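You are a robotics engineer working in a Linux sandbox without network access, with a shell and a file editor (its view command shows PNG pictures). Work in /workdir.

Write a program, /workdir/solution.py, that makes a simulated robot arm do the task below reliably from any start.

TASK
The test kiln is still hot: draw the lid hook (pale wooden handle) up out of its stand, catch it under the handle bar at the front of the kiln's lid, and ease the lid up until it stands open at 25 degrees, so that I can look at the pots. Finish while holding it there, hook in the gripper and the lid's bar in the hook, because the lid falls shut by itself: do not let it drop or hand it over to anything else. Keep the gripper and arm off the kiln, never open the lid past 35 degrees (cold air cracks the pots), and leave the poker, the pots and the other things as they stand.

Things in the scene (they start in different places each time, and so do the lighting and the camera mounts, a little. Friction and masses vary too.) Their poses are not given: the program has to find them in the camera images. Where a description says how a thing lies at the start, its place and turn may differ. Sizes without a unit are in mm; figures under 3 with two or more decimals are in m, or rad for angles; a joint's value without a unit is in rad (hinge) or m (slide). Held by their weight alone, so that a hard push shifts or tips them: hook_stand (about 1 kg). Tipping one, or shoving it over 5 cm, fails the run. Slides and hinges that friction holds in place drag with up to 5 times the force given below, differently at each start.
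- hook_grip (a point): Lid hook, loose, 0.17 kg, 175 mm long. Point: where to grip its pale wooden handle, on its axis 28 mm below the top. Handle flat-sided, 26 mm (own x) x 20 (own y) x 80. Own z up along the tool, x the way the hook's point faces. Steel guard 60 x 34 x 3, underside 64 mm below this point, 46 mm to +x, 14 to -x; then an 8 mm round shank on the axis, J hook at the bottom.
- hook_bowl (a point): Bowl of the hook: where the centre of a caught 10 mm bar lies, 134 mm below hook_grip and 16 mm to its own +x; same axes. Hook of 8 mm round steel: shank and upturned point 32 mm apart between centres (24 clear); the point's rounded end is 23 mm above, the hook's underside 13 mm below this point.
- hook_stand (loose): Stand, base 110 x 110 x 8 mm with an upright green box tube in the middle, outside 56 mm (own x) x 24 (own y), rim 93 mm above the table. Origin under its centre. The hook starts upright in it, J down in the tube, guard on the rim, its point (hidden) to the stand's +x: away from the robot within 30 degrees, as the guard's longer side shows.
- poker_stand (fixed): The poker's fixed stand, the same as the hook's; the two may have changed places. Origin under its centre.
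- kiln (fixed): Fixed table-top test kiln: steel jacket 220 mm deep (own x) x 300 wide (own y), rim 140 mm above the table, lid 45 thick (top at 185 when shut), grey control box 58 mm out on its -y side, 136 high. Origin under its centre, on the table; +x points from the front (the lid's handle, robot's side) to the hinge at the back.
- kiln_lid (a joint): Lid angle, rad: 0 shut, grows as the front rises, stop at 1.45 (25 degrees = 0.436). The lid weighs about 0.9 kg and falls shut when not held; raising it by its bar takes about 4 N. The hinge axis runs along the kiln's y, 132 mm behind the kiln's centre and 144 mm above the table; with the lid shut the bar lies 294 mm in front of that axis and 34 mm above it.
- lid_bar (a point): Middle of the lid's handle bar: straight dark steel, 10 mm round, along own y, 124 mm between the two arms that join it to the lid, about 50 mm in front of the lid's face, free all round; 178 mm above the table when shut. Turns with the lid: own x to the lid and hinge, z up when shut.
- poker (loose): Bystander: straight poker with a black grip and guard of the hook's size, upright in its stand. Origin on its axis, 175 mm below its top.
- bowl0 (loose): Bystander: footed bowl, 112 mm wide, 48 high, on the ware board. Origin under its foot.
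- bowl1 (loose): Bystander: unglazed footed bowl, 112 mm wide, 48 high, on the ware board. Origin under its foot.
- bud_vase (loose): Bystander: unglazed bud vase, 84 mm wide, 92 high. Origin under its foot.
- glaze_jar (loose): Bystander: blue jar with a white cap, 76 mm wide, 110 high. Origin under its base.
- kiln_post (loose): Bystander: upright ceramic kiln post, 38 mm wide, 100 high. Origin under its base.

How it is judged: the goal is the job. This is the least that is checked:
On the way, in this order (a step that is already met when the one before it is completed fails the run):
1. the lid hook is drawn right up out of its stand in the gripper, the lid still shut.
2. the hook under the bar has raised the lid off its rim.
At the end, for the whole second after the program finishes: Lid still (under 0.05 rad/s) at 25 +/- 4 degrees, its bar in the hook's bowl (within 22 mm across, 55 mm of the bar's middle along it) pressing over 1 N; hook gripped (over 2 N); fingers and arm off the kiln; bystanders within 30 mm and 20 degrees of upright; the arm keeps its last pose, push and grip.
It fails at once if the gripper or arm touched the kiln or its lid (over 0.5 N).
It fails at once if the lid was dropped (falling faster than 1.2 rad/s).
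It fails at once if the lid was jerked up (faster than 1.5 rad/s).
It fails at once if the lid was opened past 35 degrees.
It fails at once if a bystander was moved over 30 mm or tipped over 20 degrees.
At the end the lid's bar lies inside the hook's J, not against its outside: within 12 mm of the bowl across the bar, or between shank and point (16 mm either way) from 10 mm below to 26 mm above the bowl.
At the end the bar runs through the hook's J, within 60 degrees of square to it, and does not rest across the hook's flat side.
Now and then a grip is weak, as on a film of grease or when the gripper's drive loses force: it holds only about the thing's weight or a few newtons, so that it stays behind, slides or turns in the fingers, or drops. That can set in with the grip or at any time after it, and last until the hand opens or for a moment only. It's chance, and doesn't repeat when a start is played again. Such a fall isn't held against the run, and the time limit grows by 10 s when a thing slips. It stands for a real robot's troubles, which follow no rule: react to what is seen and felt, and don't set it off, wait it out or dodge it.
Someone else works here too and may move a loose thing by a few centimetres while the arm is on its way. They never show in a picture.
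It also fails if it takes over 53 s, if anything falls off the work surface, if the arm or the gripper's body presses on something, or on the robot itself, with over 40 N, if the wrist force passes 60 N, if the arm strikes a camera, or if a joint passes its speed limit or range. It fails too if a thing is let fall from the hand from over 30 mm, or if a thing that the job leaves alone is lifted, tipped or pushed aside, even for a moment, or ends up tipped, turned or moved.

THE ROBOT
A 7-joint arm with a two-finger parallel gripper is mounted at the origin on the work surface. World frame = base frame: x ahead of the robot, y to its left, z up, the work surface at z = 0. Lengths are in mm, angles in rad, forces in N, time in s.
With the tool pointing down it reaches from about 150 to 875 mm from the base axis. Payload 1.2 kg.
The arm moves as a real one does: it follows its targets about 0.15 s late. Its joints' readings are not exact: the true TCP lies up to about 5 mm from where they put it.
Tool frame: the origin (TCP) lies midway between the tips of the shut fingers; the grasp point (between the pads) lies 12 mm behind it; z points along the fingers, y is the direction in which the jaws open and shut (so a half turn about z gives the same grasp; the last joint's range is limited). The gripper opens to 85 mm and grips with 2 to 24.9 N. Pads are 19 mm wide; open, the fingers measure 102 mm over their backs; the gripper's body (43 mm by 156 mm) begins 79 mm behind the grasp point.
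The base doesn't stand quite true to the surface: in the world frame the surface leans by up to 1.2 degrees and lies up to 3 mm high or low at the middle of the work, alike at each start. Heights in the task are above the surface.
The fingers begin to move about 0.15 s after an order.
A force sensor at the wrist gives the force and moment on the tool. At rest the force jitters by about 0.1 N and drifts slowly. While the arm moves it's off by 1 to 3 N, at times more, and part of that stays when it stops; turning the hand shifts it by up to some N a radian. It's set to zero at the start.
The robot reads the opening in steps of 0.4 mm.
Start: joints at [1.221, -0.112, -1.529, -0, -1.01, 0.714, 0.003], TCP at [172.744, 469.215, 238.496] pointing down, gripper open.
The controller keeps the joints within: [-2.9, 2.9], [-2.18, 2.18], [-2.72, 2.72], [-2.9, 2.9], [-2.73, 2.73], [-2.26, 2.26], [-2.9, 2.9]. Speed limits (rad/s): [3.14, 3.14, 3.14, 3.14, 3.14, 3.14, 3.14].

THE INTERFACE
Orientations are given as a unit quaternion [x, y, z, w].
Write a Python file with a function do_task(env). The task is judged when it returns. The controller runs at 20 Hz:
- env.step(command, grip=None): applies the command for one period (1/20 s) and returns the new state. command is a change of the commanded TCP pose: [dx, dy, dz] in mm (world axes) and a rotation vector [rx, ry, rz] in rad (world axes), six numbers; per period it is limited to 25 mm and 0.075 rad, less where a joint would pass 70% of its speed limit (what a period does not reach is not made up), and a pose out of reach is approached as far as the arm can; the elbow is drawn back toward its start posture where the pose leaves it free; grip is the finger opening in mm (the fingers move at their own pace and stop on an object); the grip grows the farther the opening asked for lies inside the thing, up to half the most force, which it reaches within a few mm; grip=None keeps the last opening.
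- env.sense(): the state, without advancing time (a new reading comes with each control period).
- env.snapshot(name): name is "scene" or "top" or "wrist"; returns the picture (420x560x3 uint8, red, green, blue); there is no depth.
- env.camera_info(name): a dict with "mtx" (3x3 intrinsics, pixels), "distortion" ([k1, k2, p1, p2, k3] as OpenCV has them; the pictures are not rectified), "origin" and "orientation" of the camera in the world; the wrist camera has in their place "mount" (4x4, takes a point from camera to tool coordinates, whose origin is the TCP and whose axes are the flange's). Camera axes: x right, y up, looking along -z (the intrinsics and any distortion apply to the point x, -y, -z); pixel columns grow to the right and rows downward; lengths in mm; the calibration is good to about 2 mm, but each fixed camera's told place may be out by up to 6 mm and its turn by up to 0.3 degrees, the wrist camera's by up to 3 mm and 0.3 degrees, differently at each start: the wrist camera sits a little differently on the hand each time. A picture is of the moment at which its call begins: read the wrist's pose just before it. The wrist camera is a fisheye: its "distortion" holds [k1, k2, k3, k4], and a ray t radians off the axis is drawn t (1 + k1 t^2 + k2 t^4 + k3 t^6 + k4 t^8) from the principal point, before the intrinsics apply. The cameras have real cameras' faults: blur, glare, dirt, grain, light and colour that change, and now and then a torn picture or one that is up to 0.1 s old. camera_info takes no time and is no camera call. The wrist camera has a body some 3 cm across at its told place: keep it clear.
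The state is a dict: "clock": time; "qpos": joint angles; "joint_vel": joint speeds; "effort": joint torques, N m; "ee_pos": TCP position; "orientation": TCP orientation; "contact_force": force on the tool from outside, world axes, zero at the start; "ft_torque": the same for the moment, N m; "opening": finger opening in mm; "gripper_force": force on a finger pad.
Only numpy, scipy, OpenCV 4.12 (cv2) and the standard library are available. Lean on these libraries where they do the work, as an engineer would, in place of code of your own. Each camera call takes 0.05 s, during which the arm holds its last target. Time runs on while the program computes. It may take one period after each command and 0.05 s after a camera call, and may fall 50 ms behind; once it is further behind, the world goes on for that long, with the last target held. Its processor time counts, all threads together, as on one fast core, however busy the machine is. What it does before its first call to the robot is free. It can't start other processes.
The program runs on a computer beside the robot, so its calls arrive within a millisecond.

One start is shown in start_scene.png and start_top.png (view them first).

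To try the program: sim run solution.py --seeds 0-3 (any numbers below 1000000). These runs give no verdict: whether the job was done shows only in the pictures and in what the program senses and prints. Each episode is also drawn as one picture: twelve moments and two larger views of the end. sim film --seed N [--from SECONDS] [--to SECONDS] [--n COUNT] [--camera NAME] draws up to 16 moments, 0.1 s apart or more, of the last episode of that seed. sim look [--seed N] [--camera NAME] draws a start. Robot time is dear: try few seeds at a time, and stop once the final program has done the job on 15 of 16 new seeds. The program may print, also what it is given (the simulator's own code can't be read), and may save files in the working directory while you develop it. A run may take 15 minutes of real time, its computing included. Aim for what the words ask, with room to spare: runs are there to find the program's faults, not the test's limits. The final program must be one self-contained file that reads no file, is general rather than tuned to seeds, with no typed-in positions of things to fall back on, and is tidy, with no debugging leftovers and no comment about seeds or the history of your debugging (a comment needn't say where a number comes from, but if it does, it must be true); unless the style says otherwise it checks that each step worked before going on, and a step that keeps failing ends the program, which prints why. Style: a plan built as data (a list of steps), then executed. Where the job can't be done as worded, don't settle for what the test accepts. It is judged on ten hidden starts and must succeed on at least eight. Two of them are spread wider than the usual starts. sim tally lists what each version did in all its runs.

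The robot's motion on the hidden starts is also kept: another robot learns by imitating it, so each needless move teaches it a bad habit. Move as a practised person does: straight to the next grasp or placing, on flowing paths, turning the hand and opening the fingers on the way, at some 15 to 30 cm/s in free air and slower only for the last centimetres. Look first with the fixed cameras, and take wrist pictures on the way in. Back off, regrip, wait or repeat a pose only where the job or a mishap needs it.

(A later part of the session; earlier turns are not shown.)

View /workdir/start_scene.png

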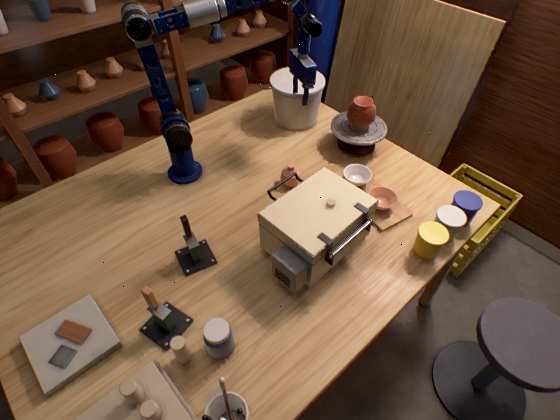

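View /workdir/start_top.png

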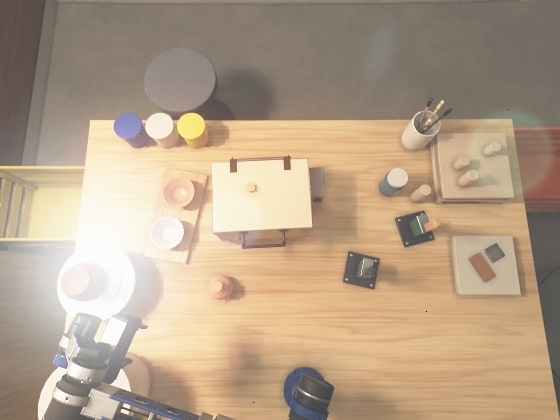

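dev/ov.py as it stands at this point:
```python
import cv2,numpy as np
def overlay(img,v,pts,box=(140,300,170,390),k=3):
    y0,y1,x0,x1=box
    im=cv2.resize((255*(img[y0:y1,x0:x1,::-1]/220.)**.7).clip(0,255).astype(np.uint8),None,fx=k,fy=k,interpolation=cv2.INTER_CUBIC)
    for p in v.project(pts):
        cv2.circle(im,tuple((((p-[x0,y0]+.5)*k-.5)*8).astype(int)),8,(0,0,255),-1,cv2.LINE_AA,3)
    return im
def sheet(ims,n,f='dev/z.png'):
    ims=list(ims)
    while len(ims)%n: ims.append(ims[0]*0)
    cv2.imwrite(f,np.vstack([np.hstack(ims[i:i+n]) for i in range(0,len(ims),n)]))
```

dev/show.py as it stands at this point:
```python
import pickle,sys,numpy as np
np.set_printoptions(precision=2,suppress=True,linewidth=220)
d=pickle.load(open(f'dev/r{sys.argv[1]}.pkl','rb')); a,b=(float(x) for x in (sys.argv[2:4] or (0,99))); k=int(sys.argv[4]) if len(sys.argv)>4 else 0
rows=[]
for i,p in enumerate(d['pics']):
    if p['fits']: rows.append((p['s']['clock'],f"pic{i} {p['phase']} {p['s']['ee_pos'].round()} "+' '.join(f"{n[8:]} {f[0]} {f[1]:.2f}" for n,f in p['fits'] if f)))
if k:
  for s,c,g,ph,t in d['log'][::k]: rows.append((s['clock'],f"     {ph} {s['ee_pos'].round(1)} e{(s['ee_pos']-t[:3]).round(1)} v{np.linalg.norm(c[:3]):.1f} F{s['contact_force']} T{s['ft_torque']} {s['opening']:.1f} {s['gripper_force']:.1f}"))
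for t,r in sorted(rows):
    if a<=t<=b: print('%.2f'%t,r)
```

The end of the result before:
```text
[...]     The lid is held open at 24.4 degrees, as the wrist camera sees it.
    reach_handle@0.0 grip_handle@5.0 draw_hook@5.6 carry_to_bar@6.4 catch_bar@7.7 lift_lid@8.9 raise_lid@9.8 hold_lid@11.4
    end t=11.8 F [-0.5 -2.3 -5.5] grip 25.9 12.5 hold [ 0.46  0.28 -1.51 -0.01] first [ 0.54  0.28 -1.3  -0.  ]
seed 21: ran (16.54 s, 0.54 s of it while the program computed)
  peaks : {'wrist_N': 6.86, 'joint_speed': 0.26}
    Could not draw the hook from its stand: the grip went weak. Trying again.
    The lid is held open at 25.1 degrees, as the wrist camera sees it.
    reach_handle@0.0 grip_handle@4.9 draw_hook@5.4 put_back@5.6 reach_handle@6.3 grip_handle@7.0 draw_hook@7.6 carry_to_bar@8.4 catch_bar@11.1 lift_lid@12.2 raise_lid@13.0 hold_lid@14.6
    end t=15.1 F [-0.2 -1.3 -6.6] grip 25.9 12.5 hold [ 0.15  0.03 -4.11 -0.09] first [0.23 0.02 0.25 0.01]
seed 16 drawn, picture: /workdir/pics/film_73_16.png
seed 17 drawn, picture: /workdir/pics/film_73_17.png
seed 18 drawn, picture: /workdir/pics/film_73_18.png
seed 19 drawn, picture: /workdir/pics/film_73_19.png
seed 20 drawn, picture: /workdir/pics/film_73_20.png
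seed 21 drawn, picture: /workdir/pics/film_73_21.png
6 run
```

```bash
cd /workdir; python3 - <<'E'
import pickle,cv2,numpy as np,sys
sys.path.insert(0,'dev'); from ov import sheet
ims=[]
for s in range(16,20):
    P=pickle.load(open(f'dev/r{s}.pkl','rb'))['pics']
    ims+=[cv2.resize(P[-3]['img'][90:300,140:420,::-1],None,fx=2,fy=2,interpolation=cv2.INTER_CUBIC),P[-2]['img'][...,::-1],P[-1]['img'][...,::-1]]
sheet(ims,3)
E
python3 dev/show.py 21 5.2 5.9 1;python3 dev/show.py 21 7 99 | cut -c1-150; python3 dev/show.py 20 5 99 8| cut -c1-150
```

View /workdir/dev/z.png

```text
5.24      grip_handle [ 550.6 -101.7  147.6] e[ 1.1 -0.2  1.4] v0.0 F[-0.4  -0.26 -0.21] T[-0.01 -0.01 -0.  ] 39.6 0.0
5.29      grip_handle [ 550.6 -101.8  147.5] e[ 1.  -0.3  1.3] v0.0 F[-0.26 -0.39  0.07] T[-0.01 -0.01 -0.01] 33.1 0.0
5.34      grip_handle [ 549.8 -101.6  147.5] e[ 0.3 -0.2  1.3] v0.0 F[-0.23 -0.65  0.15] T[0.02 0.02 0.  ] 26.6 0.2
5.39      grip_handle [ 549.9 -101.7  147.5] e[ 0.4 -0.2  1.3] v0.0 F[-0.8   0.06  1.94] T[-0.02 -0.03  0.01] 25.9 12.4
5.39 pic16 grip_handle [ 550. -102.  148.] hold [ 0.53 -0.15 -1.85  0.01] 0.82
5.44 pic17 grip_handle [ 550. -102.  148.] hold [ 0.56 -0.25 -1.94  0.01] 0.83
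5.54      draw_hook [ 550.4 -101.9  147.6] e[ 0.9 -0.4 -0.7] v2.0 F[-1.62  0.38  0.69] T[-0.05 -0.07 -0.01] 25.9 9.4
5.59      draw_hook [ 551.  -102.   147.5] e[ 1.4 -0.5 -2.7] v2.0 F[-0.18 -0.44 -0.6 ] T[-0.06 -0.14 -0.01] 25.9 5.3
5.59 pic18 draw_hook [ 551. -102.  147.] hold [ 0.47 -0.22 -2.13  0.01] 0.81
5.69      put_back [ 550.4 -101.8  147.5] e[ 0.9 -0.4 -2. ] v0.7 F[ 0.03 -0.21 -0.07] T[-0.05 -0.16 -0.01] 25.9 4.9
5.74      put_back [ 549.7 -101.7  147.5] e[ 0.2 -0.3 -1.7] v0.3 F[ 0.15 -0.13  0.19] T[-0.04 -0.14 -0.  ] 25.9 4.9
5.74 pic19 put_back [ 550. -102.  148.] hold [ 0.53 -0.23 -2.35  0.01] 0.82
5.84      put_back [ 549.3 -101.7  147.5] e[-0.2 -0.2 -1. ] v0.6 F[ 0.2  -0.83 -0.21] T[-0.03 -0.15  0.  ] 25.9 4.9
5.89      put_back [ 549.2 -101.6  147.6] e[-0.3 -0.2 -0.6] v0.3 F[ 0.05 -0.49 -0.51] T[-0.04 -0.14  0.  ] 25.9 4.9
5.89 pic20 put_back [ 549. -102.  148.] hold [ 0.52 -0.23 -2.32  0.01] 0.82
7.54 pic25 grip_handle [ 549. -101.  144.] hold [0.29 0.21 0.26 0.  ] 0.79
7.59 pic26 grip_handle [ 549. -101.  144.] hold [0.23 0.02 0.25 0.01] 0.80
7.74 pic27 draw_hook [ 550. -102.  144.] hold [0.16 0.02 0.16 0.01] 0.77
7.89 pic28 draw_hook [ 547. -101.  145.] hold [0.14 0.02 0.26 0.  ] 0.79
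8.04 pic29 draw_hook [ 547. -101.  154.] hold [ 0.13  0.02 -0.38  0.01] 0.84
8.19 pic30 draw_hook [ 549. -101.  171.] hold [ 0.15  0.01 -1.37  0.01] 0.77
8.34 pic31 draw_hook [ 550. -101.  192.] hold [ 0.15  0.02 -0.86 -0.01] 0.74
8.74 pic32 carry_to_bar [ 550. -101.  258.] hold [ 0.13  0.02 -0.84 -0.01] 0.66
9.14 pic33 carry_to_bar [544. -90. 341.] hold [ 0.13  0.02 -3.06 -0.05] 0.69
9.54 pic34 carry_to_bar [514.   0. 360.] hold [ 0.16  0.01 -2.6  -0.07] 0.73
9.94 pic35 carry_to_bar [482.  92. 360.] hold [ 0.24 -0.   -3.19 -0.08] 0.66
10.24 pic36 carry_to_bar [461. 153. 360.] hold [ 0.27 -0.01 -3.63 -0.09] 0.50 kiln [632.16 225.15   0.12  -0.23] 0.00
10.39 pic37 carry_to_bar [448. 188. 360.] hold [ 0.23 -0.01 -3.25 -0.08] 0.67 kiln [632.16 225.15   0.12  -0.23] 0.00
10.54 pic38 carry_to_bar [437. 215. 359.] hold [ 0.14  0.02 -3.34 -0.08] 0.64 kiln [632.16 225.15   0.12  -0.23] 0.00
10.69 pic39 carry_to_bar [426. 250. 355.] hold [ 0.15  0.03 -3.62 -0.09] 0.62 kiln [626.59 234.85  -0.73  -0.22] 0.93
10.84 pic40 carry_to_bar [418. 277. 344.] hold [ 0.2   0.02 -3.51 -0.08] 0.51 kiln [629.17 222.95  -0.17  -0.23] 0.97
10.99 pic41 carry_to_bar [411. 289. 322.] hold [ 0.28  0.   -2.63 -0.07] 0.54 kiln [629.58 222.81  -0.32  -0.23] 0.94
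11.14 pic42 catch_bar [410. 293. 299.] hold [ 0.15  0.02 -3.75 -0.08] 0.58 kiln [629.59 223.03   0.11  -0.23] 0.93
11.29 pic43 catch_bar [410. 289. 281.] hold [ 0.14  0.02 -3.42 -0.08] 0.60 kiln [629.76 222.86   0.31  -0.23] 0.93
11.44 pic44 catch_bar [415. 284. 271.] hold [ 0.2   0.01 -2.95 -0.08] 0.56 kiln [629.64 222.72   0.05  -0.23] 0.95
11.59 pic45 catch_bar [425. 281. 266.] hold [ 0.17  0.02 -3.13 -0.08] 0.74 kiln [629.65 222.66  -0.06  -0.23] 0.95
11.74 pic46 catch_bar [433. 278. 260.] hold [ 0.14  0.02 -3.05 -0.08] 0.68 kiln [629.78 222.81   0.69  -0.23] 0.93
11.89 pic47 catch_bar [446. 277. 261.] hold [ 0.13  0.02 -3.79 -0.09] 0.60 kiln [629.69 222.65   0.5   -0.23] 0.96
12.04 pic48 catch_bar [455. 274. 266.] hold [ 0.13  0.03 -2.89 -0.07] 0.73 kiln [629.73 222.68   0.42  -0.23] 0.94
12.19 pic49 catch_bar [461. 272. 276.] hold [ 0.13  0.03 -3.16 -0.08] 0.73 kiln [629.34 222.88   0.56  -0.23] 0.93
12.34 pic50 lift_lid [460. 275. 288.] hold [ 0.13  0.03 -4.04 -0.09] 0.62
12.49 pic51 lift_lid [459. 275. 297.] hold [ 0.14  0.03 -3.2  -0.08] 0.65
12.64 pic52 lift_lid [460. 274. 303.] hold [ 0.14  0.02 -3.93 -0.08] 0.67
12.79 pic53 lift_lid [460. 274. 309.] hold [ 0.16  0.02 -4.29 -0.07] 0.61
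12.94 pic54 lift_lid [461. 273. 315.] hold [ 0.14  0.03 -4.22 -0.08] 0.67
13.19 pic55 raise_lid [462. 273. 327.] hold [ 0.15  0.02 -3.87 -0.07] 0.69
13.44 pic56 raise_lid [465. 272. 341.] hold [ 0.15  0.03 -4.21 -0.07] 0.57
13.69 pic57 raise_lid [470. 271. 360.] hold [ 0.15  0.02 -4.45 -0.08] 0.61
13.94 pic58 raise_lid [476. 269. 378.] hold [ 0.15  0.02 -4.43 -0.08] 0.63
14.19 pic59 raise_lid [484. 267. 397.] hold [ 0.17  0.03 -5.27 -0.09] 0.60
14.44 pic60 raise_lid [493. 264. 414.] hold [ 0.15  0.04 -4.7  -0.09] 0.56
14.69 pic61 hold_lid [500. 263. 425.] hold [ 0.15  0.03 -4.11 -0.08] 0.62
14.94 pic62 hold_lid [500. 263. 426.] hold [ 0.17  0.03 -3.94 -0.09] 0.55
14.99 pic63 hold_lid [500. 263. 426.] lid [629.48 222.1    0.46  -0.23   0.44] 0.79
15.04 pic64 hold_lid [500. 263. 426.] lid [629.46 222.24   0.48  -0.23   0.44] 0.79
5.42      grip_handle [ 385.  -192.7  146.1] e[ 0.5 -0.   1. ] v0.0 F[ 1.37 -1.88 -0.01] T[-0.03 -0.02 -0.05] 33.1 0.0
5.53 pic17 grip_handle [ 385. -193.  146.] hold [ 0.54  0.28 -1.3  -0.  ] 0.81
5.58 pic18 grip_handle [ 385. -193.  146.] hold [ 0.5   0.26 -1.28 -0.  ] 0.79
5.72 pic19 draw_hook [ 385. -193.  146.] hold [ 0.53  0.29 -1.12 -0.  ] 0.86
5.88 pic20 draw_hook [ 383. -192.  147.] hold [ 0.52  0.29 -1.25 -0.01] 0.79
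6.03      draw_hook [ 382.4 -192.   156. ] e[ -2.1   0.8 -18.3] v7.7 F[ 0.74 -3.03 -2.85] T[-0.08  0.02 -0.05] 25.9 12.4
6.03 pic21 draw_hook [ 382. -192.  156.] hold [ 0.52  0.29 -1.41 -0.  ] 0.77
6.17 pic22 draw_hook [ 385. -193.  173.] hold [ 0.54  0.28 -1.3  -0.  ] 0.78
6.33 pic23 draw_hook [ 384. -193.  194.] hold [ 0.51  0.26 -1.44 -0.01] 0.81
6.58      carry_to_bar [ 385.2 -193.1  233.2] e[  0.9  -5.4 -20.1] v8.0 F[ 1.17 -3.17 -3.45] T[-0.04  0.01 -0.05] 25.9 12.4
6.72 pic24 carry_to_bar [ 383. -190.  256.] hold [ 0.5   0.27 -1.41 -0.01] 0.80
7.03      carry_to_bar [ 385.  -136.1  280.2] e[  2.9 -40.2   3.8] v12.0 F[ 1.46 -3.18  1.49] T[-0.11  0.01 -0.06] 25.9 12.4
7.12 pic25 carry_to_bar [ 386. -106.  282.] hold [ 0.49  0.29 -1.19 -0.01] 0.71
7.42 pic26 carry_to_bar [384. -39. 283.] hold [ 0.45  0.29 -1.67 -0.01] 0.71 kiln [603.75  77.69   0.     0.02] 0.98
7.53      carry_to_bar [382.6 -11.5 282.8] e[  3.7 -35.4   6.4] v14.5 F[ 2.28 -0.53 -1.74] T[ 0.24 -0.    0.01] 25.9 12.4
7.58 pic27 carry_to_bar [382.  -5. 283.] hold [ 0.49  0.27 -1.87 -0.01] 0.67 kiln [603.89  77.66   0.2    0.01] 0.94
7.72 pic28 catch_bar [381.  26. 282.] hold [ 0.5   0.26 -1.63 -0.01] 0.64 kiln [604.29  77.8    0.16   0.01] 0.98
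7.88 pic29 catch_bar [380.  60. 281.] hold [ 0.52  0.26 -1.56 -0.01] 0.57 kiln [604.31  78.51   0.58   0.01] 0.92
8.03 pic30 catch_bar [382.  73. 274.] hold [ 0.59  0.24  4.35 -0.03] 0.64 kiln [604.8   78.72  -0.2    0.  ] 0.95
8.12      catch_bar [388.4  75.  268.3] e[-9.  -1.   8.5] v6.8 F[ 0.95 -2.56 -1.85] T[-0.03 -0.01 -0.05] 25.9 12.4
8.18 pic31 catch_bar [392.  76. 266.] hold [ 0.45  0.29 -1.72 -0.01] 0.78 kiln [604.07  77.92   1.08   0.01] 0.92
8.32 pic32 catch_bar [399.  76. 260.] hold [ 0.44  0.29 -1.78 -0.01] 0.64 kiln [604.19  78.09   1.06   0.01] 0.91
8.47 pic33 catch_bar [414.  77. 261.] hold [ 0.44  0.29 -1.4  -0.01] 0.68 kiln [604.21  77.92   0.81   0.01] 0.89
8.62 pic34 catch_bar [422.  76. 266.] hold [ 0.43  0.29 -1.65 -0.01] 0.69 kiln [604.03  78.04   1.1    0.01] 0.89
8.72      catch_bar [425.8  76.2 272. ] e[ -0.9  -1.  -10.2] v7.4 F[ 0.5  -2.23 -2.71] T[-0.03 -0.06 -0.05] 25.9 12.4
8.78 pic35 catch_bar [427.  76. 276.] hold [ 0.43  0.29 -1.53 -0.01] 0.76 kiln [603.75  77.47  -0.25   0.02] 0.93
8.93 pic36 lift_lid [428.  76. 287.] hold [ 0.44  0.29 -1.3  -0.01] 0.74
9.07 pic37 lift_lid [428.  76. 296.] hold [ 0.44  0.29 -1.93 -0.01] 0.70
9.22 pic38 lift_lid [427.  76. 301.] hold [ 0.44  0.29 -1.64 -0.01] 0.67
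9.32      lift_lid [426.3  75.9 303.2] e[-0.3 -0.9 -5.9] v4.0 F[ 1.59 -2.43 -6.48] T[-0.04 -0.1  -0.04] 25.9 12.4
9.38 pic39 lift_lid [426.  76. 304.] hold [ 0.43  0.29 -1.52 -0.01] 0.76
9.53 pic40 lift_lid [427.  76. 311.] hold [ 0.44  0.29 -1.67 -0.01] 0.74
9.68 pic41 lift_lid [428.  76. 318.] hold [ 0.44  0.29 -1.5  -0.01] 0.75
9.88      raise_lid [429.4  76.4 325.8] e[-0.8 -0.7 -3.6] v2.0 F[ 1.43 -3.78 -6.78] T[-0.22 -0.   -0.05] 25.9 12.4
9.93 pic42 raise_lid [430.  76. 328.] hold [ 0.43  0.29 -1.45 -0.01] 0.76
10.18 pic43 raise_lid [432.  77. 340.] hold [ 0.44  0.29 -1.73 -0.01] 0.77
10.38      raise_lid [436.1  77.  354.3] e[ -3.9  -0.3 -10.1] v4.0 F[ 2.08 -4.45 -5.7 ] T[-0.21 -0.01 -0.05] 25.9 12.4
10.43 pic44 raise_lid [437.  77. 359.] hold [ 0.44  0.29 -1.61 -0.01] 0.76
10.68 pic45 raise_lid [444.  77. 377.] hold [ 0.44  0.29 -1.5  -0.01] 0.70
10.88      raise_lid [450.1  77.8 391.6] e[-5.4  0.4 -9.6] v4.0 F[ 0.29 -3.18 -5.72] T[-0.14  0.25 -0.06] 25.9 12.4
10.93 pic46 raise_lid [452.  78. 396.] hold [ 0.44  0.29 -1.3  -0.01] 0.77
11.18 pic47 raise_lid [461.  78. 413.] hold [ 0.44  0.29 -1.66 -0.01] 0.72
11.38      raise_lid [466.4  78.2 422.8] e[-1.2  0.7 -0.6] v0.1 F[ 0.29 -3.05 -5.04] T[-0.08  0.48 -0.05] 25.9 12.5
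11.43 pic48 hold_lid [467.  78. 424.] hold [ 0.46  0.28 -1.51 -0.01] 0.67
11.68 pic49 hold_lid [468.  78. 425.] hold [ 0.47  0.28 -1.49 -0.01] 0.68
11.72 pic50 hold_lid [468.  78. 425.] lid [604.56  78.14   0.87   0.01   0.43] 0.93
11.78 pic51 hold_lid [468.  78. 425.] lid [604.62  78.14   0.86   0.01   0.42] 0.94
```

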